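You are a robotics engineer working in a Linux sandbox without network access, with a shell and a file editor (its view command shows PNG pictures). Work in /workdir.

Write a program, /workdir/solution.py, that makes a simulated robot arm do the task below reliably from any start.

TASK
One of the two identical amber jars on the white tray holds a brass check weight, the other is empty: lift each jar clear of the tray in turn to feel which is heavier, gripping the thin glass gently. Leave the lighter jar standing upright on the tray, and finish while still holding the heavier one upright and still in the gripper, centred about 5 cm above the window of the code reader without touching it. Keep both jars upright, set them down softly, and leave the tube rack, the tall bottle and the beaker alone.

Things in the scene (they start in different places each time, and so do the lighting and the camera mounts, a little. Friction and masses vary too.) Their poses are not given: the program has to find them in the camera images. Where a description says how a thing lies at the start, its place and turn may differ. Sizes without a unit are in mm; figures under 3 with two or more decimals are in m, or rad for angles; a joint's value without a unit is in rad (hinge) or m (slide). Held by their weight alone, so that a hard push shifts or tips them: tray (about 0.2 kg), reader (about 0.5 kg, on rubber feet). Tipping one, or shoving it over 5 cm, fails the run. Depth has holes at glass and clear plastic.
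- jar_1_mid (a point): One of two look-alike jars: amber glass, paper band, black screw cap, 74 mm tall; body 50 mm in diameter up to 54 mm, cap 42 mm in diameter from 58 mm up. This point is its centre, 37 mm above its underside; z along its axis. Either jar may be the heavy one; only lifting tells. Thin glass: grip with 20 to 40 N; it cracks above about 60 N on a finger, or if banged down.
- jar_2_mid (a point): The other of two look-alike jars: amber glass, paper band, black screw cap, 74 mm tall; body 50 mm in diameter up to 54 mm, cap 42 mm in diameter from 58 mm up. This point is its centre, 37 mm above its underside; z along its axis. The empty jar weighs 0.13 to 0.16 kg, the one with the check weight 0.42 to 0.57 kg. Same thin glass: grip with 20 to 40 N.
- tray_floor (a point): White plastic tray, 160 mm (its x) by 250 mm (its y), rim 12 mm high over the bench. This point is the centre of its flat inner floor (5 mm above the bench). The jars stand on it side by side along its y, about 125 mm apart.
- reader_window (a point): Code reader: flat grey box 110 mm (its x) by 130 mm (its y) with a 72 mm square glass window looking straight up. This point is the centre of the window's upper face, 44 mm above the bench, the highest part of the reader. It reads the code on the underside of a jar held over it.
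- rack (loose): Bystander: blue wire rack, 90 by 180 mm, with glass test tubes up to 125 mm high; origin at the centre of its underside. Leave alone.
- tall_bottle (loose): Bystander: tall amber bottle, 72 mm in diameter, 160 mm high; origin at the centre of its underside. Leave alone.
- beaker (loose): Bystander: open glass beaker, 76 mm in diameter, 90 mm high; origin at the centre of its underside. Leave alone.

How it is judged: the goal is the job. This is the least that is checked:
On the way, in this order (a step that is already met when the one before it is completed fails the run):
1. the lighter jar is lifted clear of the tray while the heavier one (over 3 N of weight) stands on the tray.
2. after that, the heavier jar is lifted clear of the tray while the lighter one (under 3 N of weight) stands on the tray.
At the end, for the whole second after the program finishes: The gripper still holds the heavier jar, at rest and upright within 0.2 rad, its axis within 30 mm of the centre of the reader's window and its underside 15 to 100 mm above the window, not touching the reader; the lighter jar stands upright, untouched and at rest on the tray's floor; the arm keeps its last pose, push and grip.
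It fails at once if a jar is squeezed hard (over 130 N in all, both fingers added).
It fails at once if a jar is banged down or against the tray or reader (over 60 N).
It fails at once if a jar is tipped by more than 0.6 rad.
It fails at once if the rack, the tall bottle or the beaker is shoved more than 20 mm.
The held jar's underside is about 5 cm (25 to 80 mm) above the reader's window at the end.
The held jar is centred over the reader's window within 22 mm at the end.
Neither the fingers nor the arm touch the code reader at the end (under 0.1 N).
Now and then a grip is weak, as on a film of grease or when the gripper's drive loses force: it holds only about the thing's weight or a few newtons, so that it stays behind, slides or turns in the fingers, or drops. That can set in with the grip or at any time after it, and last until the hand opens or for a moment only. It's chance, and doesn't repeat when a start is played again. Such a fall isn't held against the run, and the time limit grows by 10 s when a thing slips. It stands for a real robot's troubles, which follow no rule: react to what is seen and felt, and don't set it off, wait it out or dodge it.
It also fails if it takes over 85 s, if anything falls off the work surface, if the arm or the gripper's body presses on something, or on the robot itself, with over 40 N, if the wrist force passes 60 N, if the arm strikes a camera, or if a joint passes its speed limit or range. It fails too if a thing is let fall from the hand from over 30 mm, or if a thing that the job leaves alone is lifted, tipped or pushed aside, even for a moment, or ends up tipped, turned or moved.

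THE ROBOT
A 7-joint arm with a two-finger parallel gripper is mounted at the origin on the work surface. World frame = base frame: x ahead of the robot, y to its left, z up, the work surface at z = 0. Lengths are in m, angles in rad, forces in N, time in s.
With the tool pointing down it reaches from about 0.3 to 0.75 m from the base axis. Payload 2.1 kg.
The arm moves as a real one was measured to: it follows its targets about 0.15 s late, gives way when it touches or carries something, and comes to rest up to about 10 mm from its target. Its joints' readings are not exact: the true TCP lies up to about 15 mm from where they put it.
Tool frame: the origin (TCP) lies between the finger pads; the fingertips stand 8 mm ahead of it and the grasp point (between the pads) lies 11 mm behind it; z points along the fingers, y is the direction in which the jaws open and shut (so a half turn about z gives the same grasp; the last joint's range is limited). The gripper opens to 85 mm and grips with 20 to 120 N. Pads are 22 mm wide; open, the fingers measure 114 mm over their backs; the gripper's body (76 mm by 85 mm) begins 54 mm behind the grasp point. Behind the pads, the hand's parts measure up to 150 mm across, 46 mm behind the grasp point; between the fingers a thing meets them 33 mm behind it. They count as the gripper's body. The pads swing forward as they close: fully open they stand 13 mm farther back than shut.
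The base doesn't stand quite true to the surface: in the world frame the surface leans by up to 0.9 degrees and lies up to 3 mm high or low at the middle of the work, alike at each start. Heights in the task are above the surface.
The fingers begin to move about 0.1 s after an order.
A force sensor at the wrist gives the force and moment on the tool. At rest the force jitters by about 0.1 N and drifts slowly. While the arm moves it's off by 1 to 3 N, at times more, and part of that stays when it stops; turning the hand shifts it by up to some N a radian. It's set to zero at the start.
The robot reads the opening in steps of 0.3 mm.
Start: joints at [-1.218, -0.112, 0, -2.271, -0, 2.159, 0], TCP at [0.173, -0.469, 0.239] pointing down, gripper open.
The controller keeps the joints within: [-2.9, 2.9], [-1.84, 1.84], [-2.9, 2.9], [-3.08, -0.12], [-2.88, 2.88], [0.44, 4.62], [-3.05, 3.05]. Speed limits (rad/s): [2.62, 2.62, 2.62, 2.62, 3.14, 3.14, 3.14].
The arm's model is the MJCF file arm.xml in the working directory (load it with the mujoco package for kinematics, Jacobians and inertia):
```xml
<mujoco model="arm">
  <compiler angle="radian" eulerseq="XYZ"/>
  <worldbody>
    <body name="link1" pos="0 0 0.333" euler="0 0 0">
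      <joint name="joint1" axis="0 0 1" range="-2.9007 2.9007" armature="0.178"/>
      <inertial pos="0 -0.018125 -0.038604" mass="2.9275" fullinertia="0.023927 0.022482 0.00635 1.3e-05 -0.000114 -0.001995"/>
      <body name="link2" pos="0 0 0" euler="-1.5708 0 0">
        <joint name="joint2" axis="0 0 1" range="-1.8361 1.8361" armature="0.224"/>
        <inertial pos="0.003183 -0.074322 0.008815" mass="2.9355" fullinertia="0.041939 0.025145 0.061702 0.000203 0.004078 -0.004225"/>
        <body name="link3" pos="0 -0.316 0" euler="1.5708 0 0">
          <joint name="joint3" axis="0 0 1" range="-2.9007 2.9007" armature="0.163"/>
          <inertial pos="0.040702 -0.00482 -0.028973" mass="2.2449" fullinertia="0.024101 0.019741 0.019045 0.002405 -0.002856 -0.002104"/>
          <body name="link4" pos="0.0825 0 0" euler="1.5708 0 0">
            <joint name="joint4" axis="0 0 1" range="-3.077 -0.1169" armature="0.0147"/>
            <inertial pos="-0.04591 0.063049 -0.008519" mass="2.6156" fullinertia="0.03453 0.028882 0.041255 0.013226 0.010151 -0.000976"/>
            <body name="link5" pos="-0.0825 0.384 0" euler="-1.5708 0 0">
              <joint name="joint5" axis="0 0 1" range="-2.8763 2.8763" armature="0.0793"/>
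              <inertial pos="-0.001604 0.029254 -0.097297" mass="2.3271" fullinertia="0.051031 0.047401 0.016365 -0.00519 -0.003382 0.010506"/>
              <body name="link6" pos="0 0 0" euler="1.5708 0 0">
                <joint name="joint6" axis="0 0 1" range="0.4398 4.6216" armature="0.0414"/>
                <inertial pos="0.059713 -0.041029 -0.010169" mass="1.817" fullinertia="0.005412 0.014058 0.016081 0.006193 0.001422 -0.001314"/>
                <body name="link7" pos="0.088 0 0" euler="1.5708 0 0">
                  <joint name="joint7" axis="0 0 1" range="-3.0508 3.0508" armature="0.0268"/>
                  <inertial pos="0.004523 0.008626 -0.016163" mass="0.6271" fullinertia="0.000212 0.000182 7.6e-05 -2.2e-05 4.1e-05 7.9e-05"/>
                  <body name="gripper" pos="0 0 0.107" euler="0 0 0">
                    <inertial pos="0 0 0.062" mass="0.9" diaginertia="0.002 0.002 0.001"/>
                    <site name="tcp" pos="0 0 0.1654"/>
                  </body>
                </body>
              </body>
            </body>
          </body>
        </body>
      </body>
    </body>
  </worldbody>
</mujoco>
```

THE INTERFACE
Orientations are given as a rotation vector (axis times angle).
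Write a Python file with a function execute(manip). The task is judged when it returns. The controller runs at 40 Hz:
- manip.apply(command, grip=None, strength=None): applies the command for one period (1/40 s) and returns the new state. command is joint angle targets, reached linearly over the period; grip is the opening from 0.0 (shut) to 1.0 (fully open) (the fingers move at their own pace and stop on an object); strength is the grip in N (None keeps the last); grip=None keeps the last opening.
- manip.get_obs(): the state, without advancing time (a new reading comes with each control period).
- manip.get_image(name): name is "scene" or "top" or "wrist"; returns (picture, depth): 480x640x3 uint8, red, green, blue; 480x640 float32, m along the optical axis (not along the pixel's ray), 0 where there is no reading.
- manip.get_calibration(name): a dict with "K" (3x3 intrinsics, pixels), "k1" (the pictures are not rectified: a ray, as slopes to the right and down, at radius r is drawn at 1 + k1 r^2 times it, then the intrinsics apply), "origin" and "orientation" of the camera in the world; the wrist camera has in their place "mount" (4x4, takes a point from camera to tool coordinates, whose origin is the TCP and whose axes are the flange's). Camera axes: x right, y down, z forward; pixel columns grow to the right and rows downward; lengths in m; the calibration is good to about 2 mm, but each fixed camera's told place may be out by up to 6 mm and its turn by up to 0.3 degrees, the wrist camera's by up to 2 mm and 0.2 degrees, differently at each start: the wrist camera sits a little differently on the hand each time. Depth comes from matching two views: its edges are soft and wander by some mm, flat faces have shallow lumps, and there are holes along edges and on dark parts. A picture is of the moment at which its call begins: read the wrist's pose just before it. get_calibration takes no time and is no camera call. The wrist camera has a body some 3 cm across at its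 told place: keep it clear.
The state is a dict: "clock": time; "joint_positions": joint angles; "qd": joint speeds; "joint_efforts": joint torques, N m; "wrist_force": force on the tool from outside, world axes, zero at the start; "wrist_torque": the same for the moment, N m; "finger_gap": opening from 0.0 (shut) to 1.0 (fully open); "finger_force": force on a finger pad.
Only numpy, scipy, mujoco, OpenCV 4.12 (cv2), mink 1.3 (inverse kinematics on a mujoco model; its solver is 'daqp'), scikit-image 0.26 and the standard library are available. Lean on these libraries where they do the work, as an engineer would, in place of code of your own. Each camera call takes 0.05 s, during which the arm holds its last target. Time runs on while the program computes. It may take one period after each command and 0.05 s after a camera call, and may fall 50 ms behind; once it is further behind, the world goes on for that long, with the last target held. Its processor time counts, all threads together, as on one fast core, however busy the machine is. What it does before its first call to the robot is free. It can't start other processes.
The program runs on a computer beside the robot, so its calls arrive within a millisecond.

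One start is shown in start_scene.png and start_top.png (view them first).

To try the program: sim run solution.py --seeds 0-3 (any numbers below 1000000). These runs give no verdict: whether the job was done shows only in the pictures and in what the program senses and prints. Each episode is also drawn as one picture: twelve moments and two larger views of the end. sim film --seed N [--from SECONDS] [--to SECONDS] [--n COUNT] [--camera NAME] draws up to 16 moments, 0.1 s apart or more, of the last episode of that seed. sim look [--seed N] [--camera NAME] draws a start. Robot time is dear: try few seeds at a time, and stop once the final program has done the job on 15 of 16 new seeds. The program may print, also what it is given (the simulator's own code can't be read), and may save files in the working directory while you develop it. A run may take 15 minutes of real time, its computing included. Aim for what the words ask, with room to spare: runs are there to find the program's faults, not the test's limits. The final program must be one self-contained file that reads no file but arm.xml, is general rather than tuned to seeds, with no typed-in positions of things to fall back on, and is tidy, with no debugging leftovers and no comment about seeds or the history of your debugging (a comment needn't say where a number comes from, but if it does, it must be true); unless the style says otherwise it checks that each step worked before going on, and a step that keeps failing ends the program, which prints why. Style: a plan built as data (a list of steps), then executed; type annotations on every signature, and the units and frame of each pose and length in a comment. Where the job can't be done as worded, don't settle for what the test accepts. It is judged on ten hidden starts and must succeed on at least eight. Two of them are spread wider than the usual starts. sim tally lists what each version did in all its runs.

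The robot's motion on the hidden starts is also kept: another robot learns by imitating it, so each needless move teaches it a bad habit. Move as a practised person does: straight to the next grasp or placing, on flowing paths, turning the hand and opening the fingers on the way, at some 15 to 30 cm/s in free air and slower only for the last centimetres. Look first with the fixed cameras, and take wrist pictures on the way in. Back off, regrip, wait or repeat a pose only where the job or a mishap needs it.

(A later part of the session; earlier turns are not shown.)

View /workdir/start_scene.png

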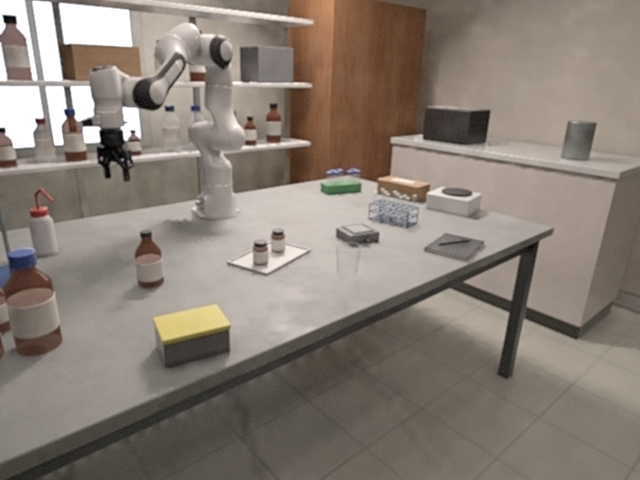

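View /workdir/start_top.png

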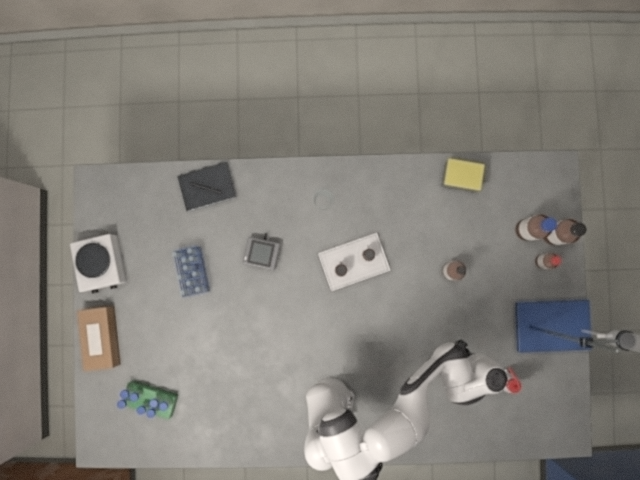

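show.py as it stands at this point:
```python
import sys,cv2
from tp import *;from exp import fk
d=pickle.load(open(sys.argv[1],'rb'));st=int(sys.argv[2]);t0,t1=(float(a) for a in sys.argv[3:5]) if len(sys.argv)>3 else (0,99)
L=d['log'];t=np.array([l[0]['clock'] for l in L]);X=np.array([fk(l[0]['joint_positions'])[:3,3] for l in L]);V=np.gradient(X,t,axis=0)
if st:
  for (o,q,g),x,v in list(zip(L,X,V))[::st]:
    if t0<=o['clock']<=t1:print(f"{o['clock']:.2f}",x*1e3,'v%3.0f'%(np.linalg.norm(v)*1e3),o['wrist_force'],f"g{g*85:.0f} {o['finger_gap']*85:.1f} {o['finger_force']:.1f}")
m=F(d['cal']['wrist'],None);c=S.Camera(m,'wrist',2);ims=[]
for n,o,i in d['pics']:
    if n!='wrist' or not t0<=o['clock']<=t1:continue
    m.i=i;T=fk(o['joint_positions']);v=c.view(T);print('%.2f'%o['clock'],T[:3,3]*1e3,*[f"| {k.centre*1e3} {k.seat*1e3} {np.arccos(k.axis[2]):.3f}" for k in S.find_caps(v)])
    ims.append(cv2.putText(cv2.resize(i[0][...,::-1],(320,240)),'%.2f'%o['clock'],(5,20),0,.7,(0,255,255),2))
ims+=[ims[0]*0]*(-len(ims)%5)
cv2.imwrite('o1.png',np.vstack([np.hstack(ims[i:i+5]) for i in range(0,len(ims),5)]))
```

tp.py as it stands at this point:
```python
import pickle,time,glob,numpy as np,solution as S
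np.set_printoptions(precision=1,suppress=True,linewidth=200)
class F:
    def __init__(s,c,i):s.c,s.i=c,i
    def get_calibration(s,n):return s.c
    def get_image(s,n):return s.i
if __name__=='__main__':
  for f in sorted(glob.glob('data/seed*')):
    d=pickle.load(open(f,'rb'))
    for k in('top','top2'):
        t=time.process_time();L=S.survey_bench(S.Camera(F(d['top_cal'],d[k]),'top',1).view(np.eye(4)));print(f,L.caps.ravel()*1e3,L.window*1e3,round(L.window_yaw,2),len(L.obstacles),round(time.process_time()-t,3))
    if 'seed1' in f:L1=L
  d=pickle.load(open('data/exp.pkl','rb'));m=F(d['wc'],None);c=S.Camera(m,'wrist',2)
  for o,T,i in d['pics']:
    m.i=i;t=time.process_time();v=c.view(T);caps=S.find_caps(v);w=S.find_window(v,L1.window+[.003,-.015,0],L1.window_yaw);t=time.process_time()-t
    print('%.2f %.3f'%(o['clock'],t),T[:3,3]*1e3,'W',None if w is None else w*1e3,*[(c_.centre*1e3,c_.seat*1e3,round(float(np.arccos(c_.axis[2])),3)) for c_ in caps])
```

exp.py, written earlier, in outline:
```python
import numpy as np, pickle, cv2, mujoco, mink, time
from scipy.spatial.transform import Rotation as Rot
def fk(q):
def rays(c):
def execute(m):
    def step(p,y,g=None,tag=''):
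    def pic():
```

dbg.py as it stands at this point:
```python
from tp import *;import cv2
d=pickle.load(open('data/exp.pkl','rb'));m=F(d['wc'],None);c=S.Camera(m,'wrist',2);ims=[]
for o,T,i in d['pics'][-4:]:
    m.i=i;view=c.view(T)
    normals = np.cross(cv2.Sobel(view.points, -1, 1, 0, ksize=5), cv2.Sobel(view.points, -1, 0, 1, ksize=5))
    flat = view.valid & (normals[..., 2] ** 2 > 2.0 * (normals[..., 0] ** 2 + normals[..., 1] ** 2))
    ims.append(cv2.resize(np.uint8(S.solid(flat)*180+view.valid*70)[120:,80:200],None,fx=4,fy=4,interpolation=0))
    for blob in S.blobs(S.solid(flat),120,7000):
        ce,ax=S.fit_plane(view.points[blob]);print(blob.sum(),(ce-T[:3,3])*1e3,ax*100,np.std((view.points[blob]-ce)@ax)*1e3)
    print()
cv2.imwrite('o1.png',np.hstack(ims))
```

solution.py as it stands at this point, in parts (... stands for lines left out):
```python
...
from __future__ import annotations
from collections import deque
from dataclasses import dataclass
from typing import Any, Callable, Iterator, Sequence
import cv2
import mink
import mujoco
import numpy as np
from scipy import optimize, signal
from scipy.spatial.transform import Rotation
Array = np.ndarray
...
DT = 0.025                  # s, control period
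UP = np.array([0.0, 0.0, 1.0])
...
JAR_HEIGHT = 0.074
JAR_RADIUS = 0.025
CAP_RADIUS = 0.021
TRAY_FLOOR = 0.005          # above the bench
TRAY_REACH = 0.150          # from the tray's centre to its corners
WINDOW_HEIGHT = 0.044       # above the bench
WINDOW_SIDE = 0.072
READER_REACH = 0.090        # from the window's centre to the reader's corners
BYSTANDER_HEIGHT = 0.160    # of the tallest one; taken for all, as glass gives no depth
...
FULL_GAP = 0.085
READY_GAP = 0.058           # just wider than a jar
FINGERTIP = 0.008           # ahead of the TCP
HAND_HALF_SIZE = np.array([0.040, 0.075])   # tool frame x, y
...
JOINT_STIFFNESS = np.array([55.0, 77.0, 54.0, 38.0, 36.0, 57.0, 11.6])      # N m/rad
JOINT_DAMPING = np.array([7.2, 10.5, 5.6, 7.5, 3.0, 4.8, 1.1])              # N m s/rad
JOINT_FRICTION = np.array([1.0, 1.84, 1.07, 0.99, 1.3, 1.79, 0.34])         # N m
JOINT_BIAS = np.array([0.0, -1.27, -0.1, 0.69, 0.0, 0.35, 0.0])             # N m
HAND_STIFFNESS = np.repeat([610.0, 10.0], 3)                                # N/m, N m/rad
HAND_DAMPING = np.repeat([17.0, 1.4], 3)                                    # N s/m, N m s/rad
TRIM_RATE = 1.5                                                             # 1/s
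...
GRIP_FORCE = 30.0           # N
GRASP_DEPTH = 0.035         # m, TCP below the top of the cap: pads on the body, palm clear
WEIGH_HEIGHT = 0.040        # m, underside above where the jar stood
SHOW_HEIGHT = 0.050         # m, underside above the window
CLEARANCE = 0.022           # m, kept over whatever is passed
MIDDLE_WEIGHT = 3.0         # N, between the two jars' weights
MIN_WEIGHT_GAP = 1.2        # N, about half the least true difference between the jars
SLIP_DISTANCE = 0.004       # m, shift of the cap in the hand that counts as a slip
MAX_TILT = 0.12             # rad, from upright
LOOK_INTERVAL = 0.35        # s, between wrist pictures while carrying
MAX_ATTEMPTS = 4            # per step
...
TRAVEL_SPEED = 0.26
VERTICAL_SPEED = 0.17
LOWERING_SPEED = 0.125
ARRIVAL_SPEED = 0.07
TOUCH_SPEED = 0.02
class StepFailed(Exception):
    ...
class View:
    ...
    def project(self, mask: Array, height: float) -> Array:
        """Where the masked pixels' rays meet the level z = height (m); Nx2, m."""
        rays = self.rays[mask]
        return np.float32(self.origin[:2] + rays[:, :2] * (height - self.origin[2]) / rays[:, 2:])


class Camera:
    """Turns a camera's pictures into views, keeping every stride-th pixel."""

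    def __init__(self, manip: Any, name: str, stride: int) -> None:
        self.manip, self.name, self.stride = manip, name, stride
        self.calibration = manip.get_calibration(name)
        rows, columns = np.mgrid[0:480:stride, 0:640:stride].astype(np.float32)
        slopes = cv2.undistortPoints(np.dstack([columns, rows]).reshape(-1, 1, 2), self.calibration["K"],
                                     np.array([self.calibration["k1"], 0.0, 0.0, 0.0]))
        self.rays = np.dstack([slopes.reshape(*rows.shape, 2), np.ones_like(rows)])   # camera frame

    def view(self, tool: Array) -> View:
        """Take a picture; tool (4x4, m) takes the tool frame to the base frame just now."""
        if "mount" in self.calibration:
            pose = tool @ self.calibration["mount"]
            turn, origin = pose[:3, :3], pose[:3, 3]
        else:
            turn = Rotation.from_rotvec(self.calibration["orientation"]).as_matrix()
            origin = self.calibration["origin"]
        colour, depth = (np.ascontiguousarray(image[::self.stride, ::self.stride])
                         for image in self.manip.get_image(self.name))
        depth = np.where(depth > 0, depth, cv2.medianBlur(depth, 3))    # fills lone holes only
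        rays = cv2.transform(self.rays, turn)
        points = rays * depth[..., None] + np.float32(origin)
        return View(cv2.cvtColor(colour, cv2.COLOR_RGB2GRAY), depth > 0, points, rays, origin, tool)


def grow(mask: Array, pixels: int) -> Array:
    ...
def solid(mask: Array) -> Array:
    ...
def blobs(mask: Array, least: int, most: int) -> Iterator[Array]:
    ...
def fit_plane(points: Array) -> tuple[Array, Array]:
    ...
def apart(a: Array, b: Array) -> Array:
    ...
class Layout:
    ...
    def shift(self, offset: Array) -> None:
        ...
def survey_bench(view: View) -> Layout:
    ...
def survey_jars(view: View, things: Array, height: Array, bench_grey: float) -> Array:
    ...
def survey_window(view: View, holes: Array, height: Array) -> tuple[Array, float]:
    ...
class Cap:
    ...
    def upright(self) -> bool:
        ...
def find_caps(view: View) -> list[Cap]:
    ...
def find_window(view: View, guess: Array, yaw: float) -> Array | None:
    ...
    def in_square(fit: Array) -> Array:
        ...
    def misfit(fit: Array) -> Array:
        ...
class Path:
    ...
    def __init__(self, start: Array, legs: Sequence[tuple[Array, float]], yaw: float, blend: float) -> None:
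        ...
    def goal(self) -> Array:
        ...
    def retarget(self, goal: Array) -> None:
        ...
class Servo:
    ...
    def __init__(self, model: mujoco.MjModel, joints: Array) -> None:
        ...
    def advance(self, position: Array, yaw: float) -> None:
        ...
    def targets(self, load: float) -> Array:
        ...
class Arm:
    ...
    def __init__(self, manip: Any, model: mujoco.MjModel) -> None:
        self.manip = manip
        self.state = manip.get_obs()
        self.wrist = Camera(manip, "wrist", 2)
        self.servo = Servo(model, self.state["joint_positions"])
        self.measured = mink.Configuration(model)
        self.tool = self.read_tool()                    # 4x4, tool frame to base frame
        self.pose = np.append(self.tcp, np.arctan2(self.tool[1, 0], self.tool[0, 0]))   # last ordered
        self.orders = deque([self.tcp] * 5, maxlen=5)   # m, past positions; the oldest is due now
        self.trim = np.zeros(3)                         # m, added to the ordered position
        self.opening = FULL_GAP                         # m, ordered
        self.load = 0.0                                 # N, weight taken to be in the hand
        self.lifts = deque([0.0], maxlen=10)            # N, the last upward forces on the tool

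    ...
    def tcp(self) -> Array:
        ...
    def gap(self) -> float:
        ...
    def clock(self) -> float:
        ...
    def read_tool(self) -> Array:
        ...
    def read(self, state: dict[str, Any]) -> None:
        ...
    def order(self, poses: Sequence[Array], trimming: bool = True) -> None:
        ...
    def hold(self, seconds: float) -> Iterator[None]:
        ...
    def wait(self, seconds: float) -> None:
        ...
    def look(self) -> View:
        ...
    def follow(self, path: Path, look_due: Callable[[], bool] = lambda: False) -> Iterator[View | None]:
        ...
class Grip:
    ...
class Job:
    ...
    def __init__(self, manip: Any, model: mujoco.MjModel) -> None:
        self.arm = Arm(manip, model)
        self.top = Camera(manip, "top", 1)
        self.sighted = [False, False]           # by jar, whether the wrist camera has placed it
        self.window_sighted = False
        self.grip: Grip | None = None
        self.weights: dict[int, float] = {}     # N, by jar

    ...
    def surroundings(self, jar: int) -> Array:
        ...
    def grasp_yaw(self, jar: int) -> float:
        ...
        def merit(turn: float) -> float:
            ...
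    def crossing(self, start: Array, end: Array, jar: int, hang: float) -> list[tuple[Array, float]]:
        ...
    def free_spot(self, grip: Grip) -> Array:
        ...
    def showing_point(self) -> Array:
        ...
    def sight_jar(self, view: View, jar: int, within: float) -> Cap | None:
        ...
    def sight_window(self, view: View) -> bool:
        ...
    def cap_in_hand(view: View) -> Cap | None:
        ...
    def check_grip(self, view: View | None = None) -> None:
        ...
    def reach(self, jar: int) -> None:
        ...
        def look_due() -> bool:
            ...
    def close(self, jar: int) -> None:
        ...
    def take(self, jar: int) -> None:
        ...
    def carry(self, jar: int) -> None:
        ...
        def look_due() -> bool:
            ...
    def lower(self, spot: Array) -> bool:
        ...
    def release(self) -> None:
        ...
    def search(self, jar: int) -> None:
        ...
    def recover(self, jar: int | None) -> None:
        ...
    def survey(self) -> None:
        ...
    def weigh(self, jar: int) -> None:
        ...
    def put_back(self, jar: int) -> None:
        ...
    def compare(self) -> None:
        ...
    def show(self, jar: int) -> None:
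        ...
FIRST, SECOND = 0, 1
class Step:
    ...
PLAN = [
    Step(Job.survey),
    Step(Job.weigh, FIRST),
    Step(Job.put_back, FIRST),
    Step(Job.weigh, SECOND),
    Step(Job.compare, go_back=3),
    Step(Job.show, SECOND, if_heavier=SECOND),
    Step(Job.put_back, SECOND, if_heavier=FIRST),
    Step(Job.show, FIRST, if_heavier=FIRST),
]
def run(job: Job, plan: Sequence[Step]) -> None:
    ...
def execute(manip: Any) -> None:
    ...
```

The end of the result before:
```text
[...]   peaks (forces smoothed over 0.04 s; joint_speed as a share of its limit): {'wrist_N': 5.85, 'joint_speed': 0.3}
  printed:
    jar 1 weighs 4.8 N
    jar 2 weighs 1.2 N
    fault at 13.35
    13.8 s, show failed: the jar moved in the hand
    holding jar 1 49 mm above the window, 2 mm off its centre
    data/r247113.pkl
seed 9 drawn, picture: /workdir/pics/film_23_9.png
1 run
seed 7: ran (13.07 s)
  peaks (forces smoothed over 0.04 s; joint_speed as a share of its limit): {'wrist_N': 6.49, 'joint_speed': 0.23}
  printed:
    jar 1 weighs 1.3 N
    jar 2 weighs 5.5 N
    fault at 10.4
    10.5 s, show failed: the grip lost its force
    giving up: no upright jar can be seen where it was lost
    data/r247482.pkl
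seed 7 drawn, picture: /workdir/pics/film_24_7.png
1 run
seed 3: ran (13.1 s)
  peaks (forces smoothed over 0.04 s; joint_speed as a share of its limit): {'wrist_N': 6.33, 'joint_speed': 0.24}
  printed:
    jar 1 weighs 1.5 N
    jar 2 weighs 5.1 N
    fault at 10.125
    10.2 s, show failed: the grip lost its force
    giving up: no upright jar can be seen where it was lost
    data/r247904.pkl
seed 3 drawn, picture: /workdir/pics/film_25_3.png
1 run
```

```bash
cd /workdir; python show.py data/r246528.pkl 2 9.6 12.4; python show.py data/r247904.pkl 2 9.9 13; cp o1.png o2.png; python show.py data/r247482.pkl 2 10.2 13;python -c "
import cv2,numpy as np;cv2.imwrite('o1.png',np.vstack([cv2.imread('o1.png'),cv2.imread('o2.png')]))"; sim film --seed 7 --from 10.3 --to 11.8 --n 16 --camera wrist
```

View /workdir/o1.png

```text
9.62 [ 501.9 -233.8  110. ] v259 [ 0.1 -0.8  1. ] g85 85.1 0.0
9.67 [ 503.  -221.3  109. ] v239 [ 0.4 -0.2  1.2] g85 85.1 0.0
9.72 [ 503.9 -210.2  107.7] v208 [1.2 0.9 0.5] g85 85.1 0.0
9.82 [ 504.9 -193.4  102.5] v154 [-0.8 -0.1  1.4] g85 85.1 0.0
9.87 [ 504.7 -187.6   98. ] v138 [-0.1  1.5  0.7] g85 85.1 0.0
9.92 [ 504.6 -183.6   92.7] v135 [-0.5  1.   0.9] g85 85.1 0.0
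9.97 [ 505.1 -180.9   86.3] v146 [-0.8  0.3  0.5] g85 85.1 0.0
10.02 [ 505.9 -179.2   79. ] v153 [-0.5  0.1  1.1] g85 85.1 0.0
10.07 [ 506.6 -178.4   71.3] v152 [-0.  -0.3  0.8] g85 85.1 0.0
10.12 [ 507.1 -178.    64. ] v140 [ 0.2 -0.1 -0.1] g85 85.1 0.0
10.17 [ 507.4 -177.7   57.5] v118 [-0.5 -0.3 -0.1] g85 85.1 0.0
10.22 [ 507.8 -177.3   52.4] v 89 [ 0.  -0.7 -1. ] g85 85.1 0.0
10.27 [ 508.1 -176.8   48.8] v 58 [-0.4 -0.5 -1.5] g85 85.1 0.0
10.32 [ 508.3 -176.5   46.6] v 31 [-0.5 -0.1 -0.7] g58 85.1 0.0
10.37 [ 508.6 -176.4   45.7] v 12 [-0.3 -0.4 -0.6] g58 85.1 0.0
10.42 [ 509.3 -176.6   45.7] v 16 [-0.1 -0.1 -0.3] g58 79.4 0.0
10.47 [ 510.  -176.9   46. ] v 17 [-0.   0.1 -0.1] g58 72.9 0.0
10.52 [ 510.6 -177.1   46.4] v 10 [-0.5 -0.1  0. ] g58 66.1 0.0
10.57 [ 510.8 -177.2   46.5] v  2 [-0.2 -0.1  0.3] g58 59.0 0.0
10.62 [ 510.8 -177.1   46.3] v  6 [-0.1 -0.  -0.2] g56 58.2 0.0
10.67 [ 510.6 -177.1   46. ] v  8 [-0.3 -0.1 -0.3] g52 57.9 0.0
10.72 [ 510.5 -177.    45.6] v  6 [-0.  -0.3 -0.1] g48 56.4 0.0
10.77 [ 510.3 -177.    45.4] v  6 [ 0.  -0.2 -0. ] g0 52.5 0.0
10.82 [ 510.4 -176.9   45.3] v 12 [-2.1  1.5  8.1] g0 48.5 8.2
10.87 [ 511.  -176.9   45.7] v  8 [ 0.3 -0.6 -2. ] g0 47.7 32.2
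10.97 [ 511.  -176.9   45.6] v  1 [-0.3 -0.2  1. ] g85 47.7 32.5
11.02 [ 511.  -176.9   45.6] v  4 [-0.8 -0.3  1.3] g85 47.7 32.5
11.07 [ 510.9 -176.9   45.3] v  7 [-0.2 -0.2  0. ] g85 53.6 0.0
11.12 [ 510.7 -176.8   45. ] v  5 [ 0.1 -0.5  0.3] g85 60.7 0.0
11.22 [ 510.7 -176.8   44.8] v  1 [-0.1 -0.4  0.1] g58 74.9 0.0
11.27 [ 510.7 -176.8   44.9] v  0 [-0.1 -0.4 -0. ] g58 81.4 0.0
11.32 [ 510.7 -176.8   44.9] v  2 [ 0.1 -0.4 -0.1] g58 82.5 0.0
11.37 [ 510.7 -176.7   44.9] v  2 [-0.2 -0.5 -0.1] g58 76.0 0.0
11.42 [ 510.8 -176.6   44.9] v  5 [-0.  -0.1  0.1] g58 69.2 0.0
11.47 [ 510.8 -176.3   44.9] v  5 [-0.2 -0.1  0.4] g58 62.1 0.0
11.52 [ 510.9 -176.    44.8] v  7 [-0.2 -0.3 -0.1] g58 58.2 0.0
11.57 [ 511.1 -175.7   44.8] v  6 [ 0.  -0.3 -0.1] g58 57.9 0.0
11.62 [ 511.1 -175.4   44.8] v  5 [ 0.2 -0.2  0.4] g58 57.9 0.0
11.67 [ 511.2 -175.2   44.9] v  3 [ 0.1 -0.1  0.1] g58 57.9 0.0
11.72 [ 511.2 -175.1   44.8] v  2 [-0.3 -0.4  0.3] g58 57.9 0.0
11.77 [ 511.2 -175.    44.8] v  3 [-0.3 -0.1  0.1] g58 57.9 0.0
11.82 [ 511.1 -175.    44.7] v  4 [-0.4 -0.7  0. ] g56 57.9 0.0
11.87 [ 510.9 -174.9   44.6] v  3 [-0.2 -0.5  0.3] g52 57.9 0.0
11.92 [ 510.9 -174.8   44.6] v  2 [-0.3 -0.8 -0. ] g48 56.4 0.0
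11.97 [ 510.8 -174.8   44.5] v  2 [-1.3 -1.8  1.8] g0 52.5 1.1
12.02 [ 510.9 -175.    44.7] v 14 [-1.5  0.   6.3] g0 48.5 8.0
12.07 [ 511.1 -174.9   45.3] v  5 [ 0.1 -0.4 -3.4] g0 47.7 31.8
12.17 [ 510.9 -174.7   45.1] v  1 [ 0.1 -0.7 -0.1] g0 47.7 32.3
12.22 [ 510.9 -174.7   45.2] v  4 [-0.  -0.6 -1.9] g0 47.7 32.1
12.27 [ 511.  -174.8   45.3] v  4 [ 0.1 -0.2 -4.5] g0 47.7 31.8
12.32 [ 511.2 -174.8   45.7] v 19 [-0.7 -0.  -5.4] g0 47.7 31.8
12.37 [ 511.9 -175.    47.3] v 49 [ 0.2 -0.7 -5.6] g0 47.7 31.8
9.74 [ 504.3 -205.4  106.8] | [ 510.6 -176.7   79.8] [ -6.  -28.7  27.1] 0.020
10.87 [ 511.  -176.9   45.7]
11.12 [ 510.7 -176.8   45. ] | [ 510.6 -174.5   80.1] [ -1.2  -2.1 -35.1] 0.019
12.07 [ 511.1 -174.9   45.3] | [ 511.2 -174.2   80.3] [ -0.3  -0.6 -35. ] 0.018
9.93 [438.7   6.8 107.7] v260 [ 0.9 -0.5 -4.4] g0 46.8 31.6
10.03 [433.8  32.1 112.4] v270 [-0.7 -0.9 -6.1] g0 46.8 31.6
10.07 [431.3  45.1 114.8] v259 [ 0.6  3.3 -5.2] g0 46.8 31.6
10.12 [429.   57.3 117. ] v250 [-1.   0.6 -5.8] g0 46.8 31.6
10.18 [426.6  69.5 119.2] v255 [-0.8 -0.1 -5.2] g53 46.8 31.6
10.22 [424.1  81.9 121.3] v258 [ 0.5 -0.6 -4.7] g0 46.8 31.6
10.28 [421.8  94.5 123.7] v266 [ 0.1 -1.1 -0.7] g0 52.2 0.0
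10.32 [420.4 107.2 127.4] v235 [-1.1 -0.5 -0.6] g0 47.1 0.0
10.43 [419.4 117.1 131.3] v 26 [-1.3  1.5 -0.3] g85 32.3 0.0
10.47 [419.9 116.  132.2] v 37 [-0.9  0.3 -0.4] g85 25.0 0.0
10.53 [420.  113.9 132.2] v 44 [-0.3  0.1 -0.3] g85 23.5 0.0
10.57 [419.6 111.9 131.7] v 36 [-0.2 -0.2 -0.7] g85 30.6 0.0
10.62 [419.2 110.6 131.3] v 19 [-0.2 -0.7 -1.1] g85 38.0 0.0
10.68 [419.  110.2 131.1] v  5 [-0.3 -0.4 -0.5] g85 45.4 0.0
10.72 [418.9 110.1 131. ] v  2 [-0.1  0.1 -0.8] g85 52.8 0.0
10.78 [418.9 110.1 131. ] v  0 [-0.5  0.2 -0.5] g85 60.1 0.0
10.88 [418.9 110.1 131. ] v  1 [-0.2 -0.3 -0.4] g85 74.0 0.0
10.93 [418.8 110.1 130.9] v  8 [-0.2  0.1  0.2] g85 80.8 0.0
10.97 [418.4 110.  130.6] v  8 [-0.3 -0.2 -0.3] g85 84.8 0.0
11.03 [418.3 109.9 130.5] v  4 [-0.2  0.1 -0.4] g85 85.1 0.0
11.07 [418.4 109.8 131. ] v 18 [-0.2  0.3 -1.2] g85 85.1 0.0
11.12 [418.6 109.4 132.5] v 46 [-0.2  0.6 -1.8] g85 85.1 0.0
11.18 [418.9 109.1 135.6] v 86 [-0.4  0.2 -2.1] g85 85.1 0.0
11.22 [419.3 108.9 141. ] v131 [-0.7  0.2 -1.1] g85 85.1 0.0
11.28 [419.8 109.1 148.7] v176 [-0.6  0.2 -2.3] g85 85.1 0.0
11.32 [420.5 109.3 158.4] v213 [-1.   0.1 -1.8] g85 85.1 0.0
11.38 [421.1 109.5 169.7] v232 [ 0.5  0.5 -0.2] g85 85.1 0.0
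11.43 [421.3 110.2 181.4] v231 [ 0.1 -0.2  0. ] g85 85.1 0.0
11.47 [421.2 111.  192.5] v211 [-1.1  0.2  0.2] g85 85.1 0.0
11.53 [420.9 112.  202.2] v176 [-0.6  0.4  1. ] g85 85.1 0.0
11.57 [420.5 112.9 209.9] v133 [-0.7  0.6  1.4] g85 85.1 0.0
11.62 [420.  113.6 215.4] v 88 [-0.   0.4  0.6] g85 85.1 0.0
11.68 [419.6 114.1 218.5] v 42 [-0.3 -0.5  1.2] g85 85.1 0.0
11.72 [419.3 114.5 219.6] v 12 [-0.4  0.1  0.5] g85 85.1 0.0
9.95 [437.5  13.1 108.9] | [437.4  14.2 143.1] [ -0.3  -1.1 -34.2] 0.021
10.35 [419.8 112.1 128.9] | [417.6 115.8 103. ] [-2.9 -3.3 25.9] 0.064
10.78 [418.9 110.1 131. ]
11.75 [419.3 114.7 219.7]
10.22 [560.4 -45.4 107.7] v251 [-0.5  1.6 -6. ] g0 47.9 31.8
10.28 [559.2 -32.9 109.1] v255 [-0.8 -0.  -5.8] g0 47.9 31.8
10.32 [558.3 -20.1 110.6] v258 [-1.3  0.3 -6.2] g0 47.9 31.8
10.38 [557.7  -7.2 112.2] v263 [-2.  -0.6 -5.1] g0 47.9 31.8
10.43 [557.3   5.8 113.9] v263 [-0.1 -0.  -4.6] g60 47.9 31.8
10.53 [556.   32.2 117.3] v273 [-1.1 -3.  -0.2] g60 50.5 0.0
10.57 [555.6  45.6 119.8] v260 [-0.5  1.7  1.4] g60 57.6 0.0
10.62 [554.9  56.3 122.5] v159 [-1.8  7.7  3. ] g0 59.9 0.0
10.78 [554.6  58.3 126.1] v 55 [-0.5  0.3  1.5] g85 50.5 0.0
10.82 [553.7  55.4 125.2] v 70 [-0.1  0.2  0.9] g85 56.4 0.0
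10.88 [551.9  52.7 123.6] v 68 [-0.6 -0.4 -0.7] g85 63.5 0.0
10.93 [550.4  50.9 122.2] v 34 [-0.4 -0.1 -1.2] g85 70.6 0.0
10.97 [550.1  50.3 122. ] v 10 [-0.   0.1 -0.6] g85 77.2 0.0
11.03 [550.7  50.3 123.1] v 43 [-0.1  1.  -0.9] g85 83.7 0.0
11.07 [551.8  50.4 125.9] v 80 [-0.3  0.3 -1.6] g85 84.8 0.0
11.12 [553.2  50.5 130.8] v120 [-1.   0.9 -2.3] g85 85.1 0.0
11.18 [554.4  50.7 137.6] v157 [-0.8  0.9 -1. ] g85 85.1 0.0
11.22 [555.3  50.9 146.2] v187 [-1.6 -0.2 -0.9] g85 85.1 0.0
11.28 [555.8  51.3 156.2] v213 [-0.6 -0.1  0.4] g85 85.1 0.0
11.32 [556.   52.1 167.3] v226 [-0.7 -0.6 -0.3] g85 85.1 0.0
11.38 [556.   53.2 178.6] v225 [-1.1  0.8 -0.6] g85 85.1 0.0
11.43 [555.7  54.5 189.4] v208 [-0.5 -0.1  0.2] g85 85.1 0.0
11.47 [555.5  55.7 199.1] v179 [-0.7  0.3  1.1] g85 85.1 0.0
11.53 [555.2  56.8 207. ] v141 [-1.3  0.1  1. ] g85 85.1 0.0
11.57 [555.   57.6 213. ] v 99 [-0.6  0.3  0.8] g85 85.1 0.0
11.62 [554.9  58.1 216.8] v 56 [-0.5  0.4  1.7] g85 85.1 0.0
11.68 [554.8  58.4 218.6] v 20 [-0.5  0.1  0.8] g85 85.1 0.0
11.72 [554.9  58.7 219.1] v  8 [-0.5 -0.   0. ] g85 85.1 0.0
10.45 [557.1  12.3 114.8] | [557.7  13.3 149. ] [  0.7  -1.  -34.2] 0.027
10.62 [554.9  56.3 122.5] | [555.5  60.9  97.5] [ 0.3 -4.6 25. ] 0.063
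10.70 [554.5  61.2 124.9]
11.72 [554.9  58.7 219.1]
picture: /workdir/pics/part_0_7.png
```

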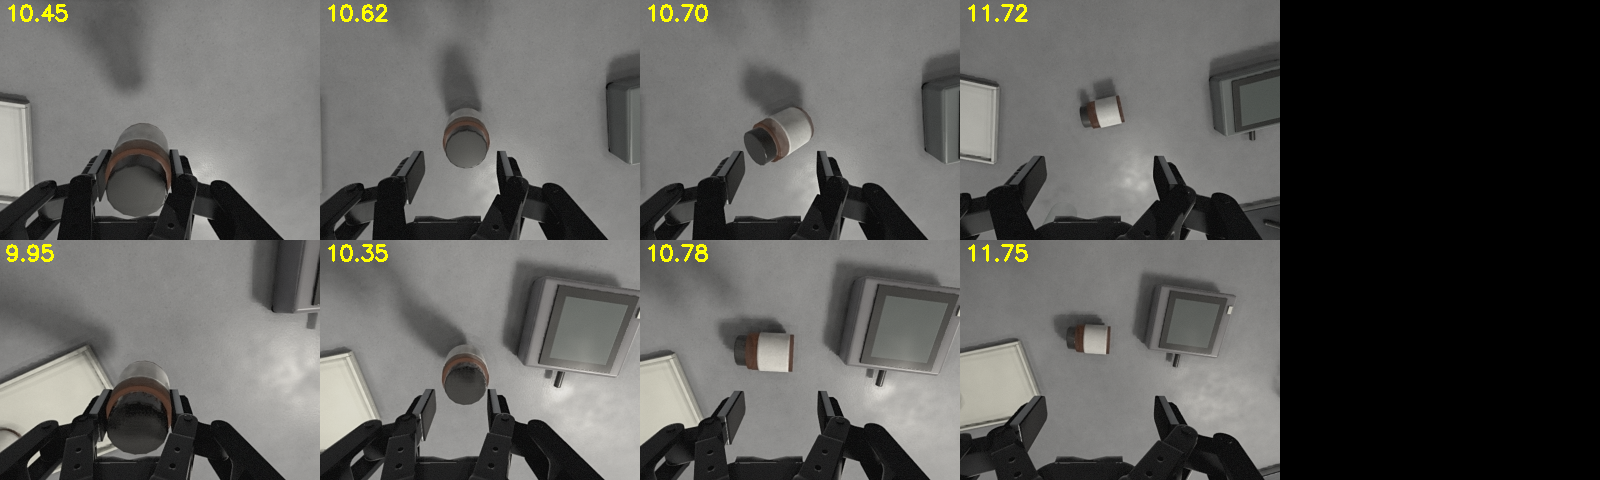

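```bash
cd /workdir; cat > dbg.py <<'E'
from tp import *;import cv2,sys;from exp import fk
ims=[];st=[]
for f in sorted(glob.glob('data/r*.pkl')):
  d=pickle.load(open(f,'rb'));m=F(d['cal']['wrist'],None);c=S.Camera(m,'wrist',2);seats=[]
  for n,o,i in d['pics']:
    if n!='wrist' or o['finger_force']<20:continue
    m.i=i;view=c.view(fk(o['joint_positions']));k=S.Job.cap_in_hand(view)
    hole=1-view.valid[165:215,110:160].mean()
    if k is not None:seats.append((k.seat*1e3).round(1).tolist());st.append([np.arccos(k.axis[2]),hole])
    else:
        print('MISS',f,o['clock'],hole)
        normals = np.cross(cv2.Sobel(view.points, -1, 1, 0, ksize=5), cv2.Sobel(view.points, -1, 0, 1, ksize=5))
        flat = view.valid & (normals[..., 2] ** 2 > 2.0 * (normals[..., 0] ** 2 + normals[..., 1] ** 2))
        ims.append(cv2.resize(np.hstack([np.uint8(S.solid(flat)*180+view.valid*70)[120:,80:200],view.grey[120:,80:200]]),None,fx=4,fy=4,interpolation=0))
  print(f,[s[2] for s in seats],'gaps',sorted({round(l[0]['finger_gap']*85,1) for l in d['log'] if l[0]['finger_force']>30.5}))
print(np.percentile(st,[50,90,100],axis=0)*100)
if ims:cv2.imwrite('o1.png',np.vstack(ims[:3]))
E
python dbg.py
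```

View /workdir/o1.png

```text
data/r241528.pkl [-37.6, -37.6, -34.8, -34.7, -34.8, -34.7, -34.8, -34.8, -34.8, -34.7, -34.7] gaps [47.9]
data/r241571.pkl [-35.7, -35.7, -36.4, -36.4, -35.5, -35.5, -35.5, -35.5, -35.5, -35.4, -35.4] gaps [47.1]
data/r243980.pkl [-33.9, -33.9, -34.4, -34.3, -34.3, -34.3, -34.3, -34.3, -34.3] gaps [46.8, 47.9]
data/r244085.pkl [-34.2, -34.1, -34.7, -34.7, -33.8, -33.8, -33.8, -33.7, -33.7, -33.7] gaps [46.8, 47.9]
data/r244699.pkl [-33.9, -33.9, -34.2, -34.2, -34.2, -34.2, -34.2, -34.2, -34.2, -34.1] gaps [47.7, 47.9]
data/r244709.pkl [-34.0, -34.0, -34.5, -34.5, -34.6, -34.5, -34.6, -34.5, -34.5, -34.5] gaps [47.1, 47.9]
data/r244734.pkl [-33.7, -32.5, -34.6, -34.6, -34.6, -34.6, -34.7, -34.7, -34.7, -34.7] gaps [46.5, 47.4]
data/r244784.pkl [-33.5, -33.4, -34.3, -34.3, -33.9, -33.8, -33.8, -33.8, -33.8, -33.8, -33.8] gaps [47.9, 48.2]
data/r245179.pkl [-34.0, -34.0, -34.4, -34.4, -34.4, -34.4, -34.4, -34.4, -34.4, -34.3] gaps [46.8, 47.7]
data/r245212.pkl [-33.4, -33.4, -34.3, -34.3, -33.6, -33.6, -33.6, -33.6, -33.6, -33.6] gaps [47.1, 47.9]
data/r245274.pkl [-33.7, -33.7, -34.8, -34.8, -33.9, -33.9, -33.9, -33.9, -34.0, -34.0, -34.0] gaps [47.7, 47.9]
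data/r245361.pkl [-33.6, -33.6, -34.1, -34.1, -34.1, -34.1, -34.1, -34.1, -34.1, -34.2, -34.1] gaps [46.8, 47.1]
MISS data/r246528.pkl 10.8667 0.06159999999999999
data/r246528.pkl [-34.0, -34.3, -34.3, -35.0, -35.0, -35.0, -35.0, -35.0, -35.0, -35.0, -35.0, -35.0] gaps [47.1, 47.7]
data/r247113.pkl [-33.7, -31.5, -34.8, -34.8, -33.9, -34.6, -34.6, -34.5, -34.6, -34.6, -34.6, -34.6, -34.6] gaps [46.5, 47.7, 47.9]
data/r247482.pkl [-33.9, -33.9, -34.3, -34.2, -34.2, -34.2, -34.2] gaps [47.7, 47.9]
data/r247904.pkl [-33.7, -33.7, -34.2, -34.2, -34.2, -34.2] gaps [46.8, 47.9]
[[2.2 2.6]
 [3.  3.9]
 [5.4 6.8]]
```

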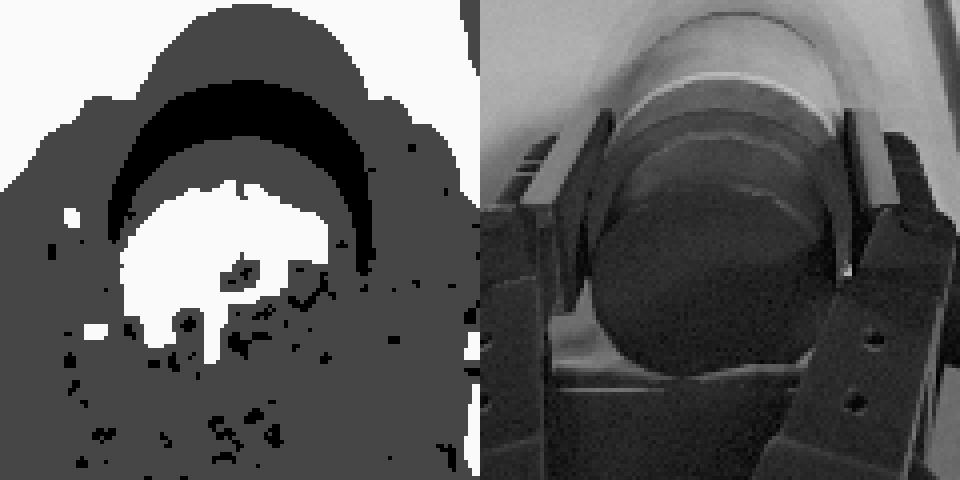

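```bash
cd /workdir; python - <<'E'
s=open('solution.py').read()
def R(a,b):
    global s
    assert s.count(a)==1,a
    s=s.replace(a,b)
R('''keeping every stride-th pixel."""

    def __init__(self, manip: Any, name: str, stride: int) -> None:
        self.manip, self.name, self.stride = manip, name, stride
''','''keeping every stride-th pixel and filling the holes in
    the depth that are less than speck of those pixels across."""

    def __init__(self, manip: Any, name: str, stride: int, speck: int) -> None:
        self.manip, self.name, self.stride = manip, name, stride
        self.speck = np.ones((speck, speck), np.uint8)
''')
R("cv2.medianBlur(depth, 3))    # fills lone holes only","cv2.morphologyEx(depth, cv2.MORPH_CLOSE, self.speck))")
R('Camera(manip, "wrist", 2)','Camera(manip, "wrist", stride=2, speck=5)');R('Camera(manip, "top", 1)','Camera(manip, "top", stride=1, speck=3)')
open('solution.py','w').write(s)
E
sed -i "s/'wrist',2)/'wrist',2,5)/;s/'top',1)/'top',1,3)/" tp.py show.py dbg.py; python dbg.py | tail -8; python tp.py | sed 's/array//g' | cut -c1-220;  python show.py data/r247113.pkl 1 4.1 5.6
```

```text
data/r245361.pkl [-33.6, -33.5, -34.1, -34.0, -34.0, -34.1, -34.2, -34.1, -34.1, -34.2, -34.1] gaps [46.8, 47.1]
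data/r246528.pkl [-34.0, -34.3, -34.3, -34.4, -35.0, -35.0, -35.0, -35.0, -35.0, -35.0, -34.9, -34.9, -34.9] gaps [47.1, 47.7]
data/r247113.pkl [-33.7, -31.5, -34.8, -34.8, -33.8, -34.5, -34.5, -34.5, -34.6, -34.6, -34.6, -34.6, -34.6] gaps [46.5, 47.7, 47.9]
data/r247482.pkl [-33.8, -33.9, -34.2, -34.2, -34.1, -34.2, -34.2] gaps [47.7, 47.9]
data/r247904.pkl [-33.7, -33.7, -34.2, -34.1, -34.1, -34.2] gaps [46.8, 47.9]
[[2.3 0.7]
 [3.  1.5]
 [5.3 2. ]]
data/seed0.pkl [479.  232.1  79.  551.  338.2  79. ] [ 592.9 -267.8   44. ] 0.17 907 0.138
data/seed0.pkl [479.4 232.   79.  550.3 334.9  79. ] [ 592.9 -267.8   44. ] 0.17 937 0.103
data/seed1.pkl [ 470.1  -96.7   79.   537.  -209.9   79. ] [596.1 302.9  44. ] 1.5 865 0.119
data/seed1.pkl [ 471.8  -97.1   79.   535.8 -209.7   79. ] [596.1 302.9  44. ] 1.5 840 0.088
data/seed2.pkl [539.7  87.3  79.  582.7 203.   79. ] [ 478.9 -287.2   44. ] 1.21 919 0.095
data/seed2.pkl [540.8  87.8  79.  582.8 205.3  79. ] [ 478.9 -287.2   44. ] 1.21 905 0.091
data/seed3.pkl [ 456.6 -110.6   79.   477.9 -229.2   79. ] [391.4 260.1  44. ] 1.28 813 0.106
data/seed3.pkl [ 455.8 -110.3   79.   477.9 -229.8   79. ] [391.4 260.1  44. ] 1.28 802 0.118
data/seed4.pkl [480.8 258.4  79.  516.  377.8  79. ] [ 504.9 -176.1   44. ] 1.3 866 0.093
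data/seed4.pkl [480.4 258.8  79.  517.7 377.   79. ] [ 504.9 -176.1   44. ] 1.3 887 0.093
data/seed5.pkl [ 486.4 -287.3   79.   509.3 -167.7   79. ] [435.  338.6  44. ] 1.2 928 0.099
data/seed5.pkl [ 488.3 -290.8   79.   510.7 -168.    79. ] [434.4 338.9  44. ] 1.2 941 0.098
data/seed6.pkl [595.9 338.2  79.  610.2 217.5  79. ] [ 513.9 -143.1   44. ] 1.44 948 0.089
data/seed6.pkl [596.3 339.1  79.  611.1 215.3  79. ] [ 513.9 -143.1   44. ] 1.44 903 0.093
data/seed7.pkl [ 556.  -331.9   79.   578.9 -214.9   79. ] [537.2 327.7  44. ] 0.26 881 0.102
data/seed7.pkl [ 555.1 -330.1   79.   577.9 -214.1   79. ] [537.2 327.7  44. ] 0.26 900 0.117
1.85 0.016 [ 382.6 -308.7  218.1] W None (([ 471.8, -122.3,   76. ]), ([ -19.1, -205.8,  142.1]), 0.03) (([ 539.5, -232.7,   78.7]), ([  96.1, -146.6,  138.3]), 0.024)
2.45 0.012 [ 491.9 -231.8  205.5] W None (([ 475.4, -124.2,   78.4]), ([ -34.4, -102.9,  127.4]), 0.026) (([ 542.7, -234.3,   81.4]), ([ 50.7,  -6. , 124. ]), 0.019)
3.67 0.011 [ 535.9 -209.3  199.5] W None (([ 476.9, -124.6,   78.8]), ([-61.3, -83.6, 120.2]), 0.026) (([ 543.5, -235.3,   82.1]), ([  7.1,  26. , 117.4]), 0.021)
4.20 0.011 [ 532.1 -207.7  174.2] W None (([ 476.7, -124.3,   78.9]), ([-55.2, -81.6,  97. ]), 0.019) (([ 543.3, -234.3,   82. ]), ([13.1, 27.3, 91.7]), 0.021)
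5.17 0.013 [ 535.1 -208.6  108. ] W None (([ 476.7, -122.2,   79. ]), ([-59.4, -85. ,  31.1]), 0.03) (([ 544. , -232.8,   82.1]), ([ 9.7, 24.4, 25.5]), 0.026)
6.83 0.015 [ 541.3 -231.1   48.7] W None (([ 544.3, -231.7,   81.9]), ([  2.5,   0.4, -33.2]), 0.02)
8.07 0.014 [ 542.1 -231.5   49.2] W None (([ 545.3, -231.5,   81.9]), ([  2.8,  -0.2, -32.7]), 0.017)
9.72 0.014 [ 549.5 -234.6   69.5] W None (([ 551.8, -234.7,  102.2]), ([  2.5,   0.2, -32.6]), 0.033)
11.57 0.015 [ 540.  -230.7   49.3] W None (([ 543.1, -230.9,   81.9]), ([  2.4,  -0.1, -32.7]), 0.013)
12.43 0.015 [ 540.9 -231.    46.4] W None (([ 542.3, -230.2,   81.8]), ([  0.8,  -1.1, -35.4]), 0.02)
14.78 0.012 [ 551.  -235.2  141.5] W None (([ 476. , -123.4,   78.5]), ([ -77.5, -111. ,   61.4]), 0.02) (([ 550.7, -234.7,  175.6]), ([  0.2,  -0.3, -34.1]), 0.046)
15.82 0.016 [ 561.7 -111.6  135.1] W None (([ 480.1, -120.9,   80.6]), ([-80.6,   7.9,  56.2]), 0.028) (([ 562.6, -111.6,  169.2]), ([  0.2,  -0.3, -34.1]), 0.016)
16.12 0.014 [565.3 -19.5 135.2] W None (([ 481.9, -121.1,   81.9]), ([-84.2, 100.1,  55. ]), 0.029) (([566.4, -19.5, 169.3]), ([  0.2,  -0.2, -34.1]), 0.017)
16.43 0.026 [565.5  81.5 138.3] W [606.  283.2  43.1] (([566.4,  81.7, 172.4]), ([  0.3,  -0.3, -34.1]), 0.02)
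16.73 0.035 [574.6 173.6 137.6] W [608.4 283.8  44.6] (([574.8, 173.6, 171.7]), ([  0.3,  -0.3, -34.1]), 0.028)
17.15 0.033 [586.8 270.5 134.3] W [609.4 284.4  45.7] (([586.7, 270.3, 168.3]), ([  0.4,  -0.3, -34.1]), 0.036)
18.57 0.023 [593.9 303.4 132.2] W [609.8 282.4  46.6] (([594.1, 303.3, 166.3]), ([  0.4,  -0.3, -34.1]), 0.032)
4.10 [ 676.7 -167.2   50.6] v  4 [-0.3  0.9 -1.3] g0 47.7 32.0
4.12 [ 676.8 -167.2   50.6] v  4 [-0.2  0.8 -3.2] g0 47.7 31.8
4.15 [ 676.8 -167.3   50.7] v  6 [-0.2  0.7 -4. ] g0 47.7 31.7
4.17 [ 677.  -167.3   50.8] v 11 [-0.5  0.6 -4.8] g0 47.7 31.7
4.20 [ 677.2 -167.3   51.1] v 21 [-0.7  1.  -5.3] g0 47.7 31.7
4.22 [ 677.7 -167.5   51.6] v 35 [-0.2  0.7 -5.5] g0 47.7 31.7
4.25 [ 678.3 -167.6   52.4] v 48 [-0.2  0.1 -5.7] g0 47.7 31.7
4.28 [ 679.  -167.7   53.6] v 62 [-0.3  0.8 -6.3] g0 47.7 31.7
4.30 [ 679.6 -167.9   55.2] v 77 [-0.2  0.5 -5.5] g0 47.7 31.7
4.33 [ 680.1 -168.1   57.2] v 90 [-0.   0.9 -5.4] g0 47.7 31.7
4.35 [ 680.5 -168.2   59.7] v104 [ 0.3  0.6 -5.5] g0 47.7 31.7
4.38 [ 680.7 -168.2   62.4] v114 [ 0.2  0.8 -5.1] g0 47.7 31.7
4.40 [ 680.8 -168.3   65.4] v123 [-0.1  0.8 -5.3] g0 47.7 31.7
4.42 [ 680.7 -168.2   68.5] v127 [ 0.3  1.  -5.2] g0 47.7 31.7
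4.45 [ 680.6 -168.2   71.7] v125 [ 0.6  0.8 -4.7] g0 47.7 31.7
4.47 [ 680.4 -168.1   74.8] v120 [ 0.5  1.3 -4.4] g0 47.7 31.7
4.50 [ 680.1 -168.1   77.7] v111 [-0.4  1.  -3.6] g0 47.7 31.7
4.53 [ 679.9 -168.    80.3] v100 [-0.3  0.6 -3.4] g0 47.7 31.7
4.55 [ 679.6 -167.9   82.6] v 85 [ 0.1  0.5 -2.6] g0 47.7 31.7
4.58 [ 679.4 -167.9   84.6] v 70 [-0.1  1.4 -3.2] g0 47.7 31.7
4.60 [ 679.2 -167.8   86.1] v 53 [-0.1  0.7 -3.4] g0 47.7 31.7
4.62 [ 679.  -167.8   87.2] v 37 [-0.1  0.5 -3.5] g0 47.7 31.7
4.65 [ 678.9 -167.8   87.9] v 24 [ 0.   0.4 -3.5] g0 47.7 31.7
4.67 [ 678.8 -167.7   88.3] v 12 [-0.2  0.3 -3.7] g0 47.7 31.7
4.70 [ 678.7 -167.7   88.5] v  4 [-0.   0.2 -4.1] g0 47.7 31.7
4.72 [ 678.6 -167.7   88.4] v  7 [ 0.2  0.1 -4.1] g0 47.7 31.7
4.75 [ 678.4 -167.6   88.3] v 11 [ 0.3  0.2 -4.6] g0 47.7 31.7
4.78 [ 678.2 -167.6   88. ] v 10 [-0.1  0.3 -4.7] g0 47.7 31.7
4.80 [ 678.1 -167.6   87.9] v  7 [-0.1  0.3 -4.7] g0 47.7 31.7
4.83 [ 678.  -167.5   87.8] v  4 [-0.   0.4 -4.8] g0 47.7 31.7
4.85 [ 678.  -167.5   87.8] v  2 [-0.2  0.4 -4.8] g0 47.7 31.7
4.88 [ 677.9 -167.6   87.7] v  1 [-0.1  0.2 -4.6] g0 47.7 31.7
4.90 [ 677.9 -167.5   87.8] v  1 [-0.   0.5 -4.6] g0 47.7 31.7
4.92 [ 677.9 -167.5   87.7] v  1 [-0.3  0.4 -4.5] g0 47.7 31.7
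4.95 [ 677.9 -167.5   87.8] v  0 [-0.3  0.4 -4.5] g0 47.7 31.7
4.97 [ 677.9 -167.5   87.7] v  1 [-0.3  0.3 -4.7] g0 47.7 31.7
5.00 [ 677.9 -167.5   87.8] v  1 [ 0.2  0.5 -4.8] g0 47.7 31.7
5.03 [ 677.9 -167.5   87.8] v  0 [ 0.   0.4 -4.2] g0 47.7 31.7
5.05 [ 677.9 -167.5   87.8] v  0 [-0.2  0.5 -4.6] g0 47.7 31.7
5.08 [ 677.9 -167.5   87.8] v  2 [-0.2  0.3 -4.4] g0 47.7 31.7
5.10 [ 678.  -167.5   87.8] v  2 [ 0.8  1.4 -8.2] g0 46.5 37.9
5.12 [ 677.9 -167.5   87.8] v  2 [ 0.4  0.7 -4.9] g0 46.5 39.6
5.15 [ 677.9 -167.5   87.8] v  1 [-0.7  0.3 -4.6] g0 46.5 39.6
5.17 [ 677.8 -167.5   87.8] v  1 [-0.   0.1 -4.2] g0 46.5 39.6
5.25 [ 677.8 -167.5   87.8] v  1 [-0.1  0.4 -4.3] g0 46.5 39.6
5.28 [ 677.9 -167.5   87.8] v  1 [-0.   0.4 -4.5] g0 46.5 39.6
5.30 [ 677.8 -167.5   87.8] v  2 [-0.1  0.5 -4.6] g0 46.5 39.6
5.33 [ 677.9 -167.5   87.9] v  3 [-0.3  0.4 -5. ] g0 46.5 39.6
5.35 [ 677.9 -167.5   87.9] v  2 [ 0.2  0.5 -4.4] g0 46.5 39.6
5.38 [ 677.9 -167.5   87.9] v  1 [-0.2  0.4 -4. ] g0 46.5 39.6
5.40 [ 677.9 -167.5   87.9] v  9 [ 0.8  0.2 -4.2] g0 46.5 39.6
5.42 [ 677.6 -167.4   87.6] v 23 [ 0.7  0.3 -3.7] g0 46.5 39.6
5.45 [ 677.  -167.3   87.1] v 38 [ 0.8  0.6 -3.5] g0 46.5 39.6
5.47 [ 676.4 -167.1   86.2] v 53 [-0.1  0.3 -3.3] g0 46.5 39.6
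5.50 [ 675.6 -166.9   84.9] v 66 [-1.   0.7 -3.2] g0 46.5 39.6
5.53 [ 674.8 -166.7   83.3] v 77 [-0.6  0.4 -2.3] g0 46.5 39.6
5.55 [ 674.2 -166.6   81.4] v 88 [ 0.3  0.7 -2.8] g0 46.5 39.6
5.58 [ 673.7 -166.5   79.1] v 98 [-0.1  0.4 -3.6] g0 46.5 39.6
5.60 [ 673.3 -166.4   76.6] v103 [-0.2  0.2 -3.7] g0 46.5 39.6
5.17 [ 677.8 -167.5   87.8] | [638.5 -54.2  81.4] [ -56.  -106.1    6.4] 0.027 | [ 679.3 -165.6  119.3] [  1.2  -2.1 -31.5] 0.018
```

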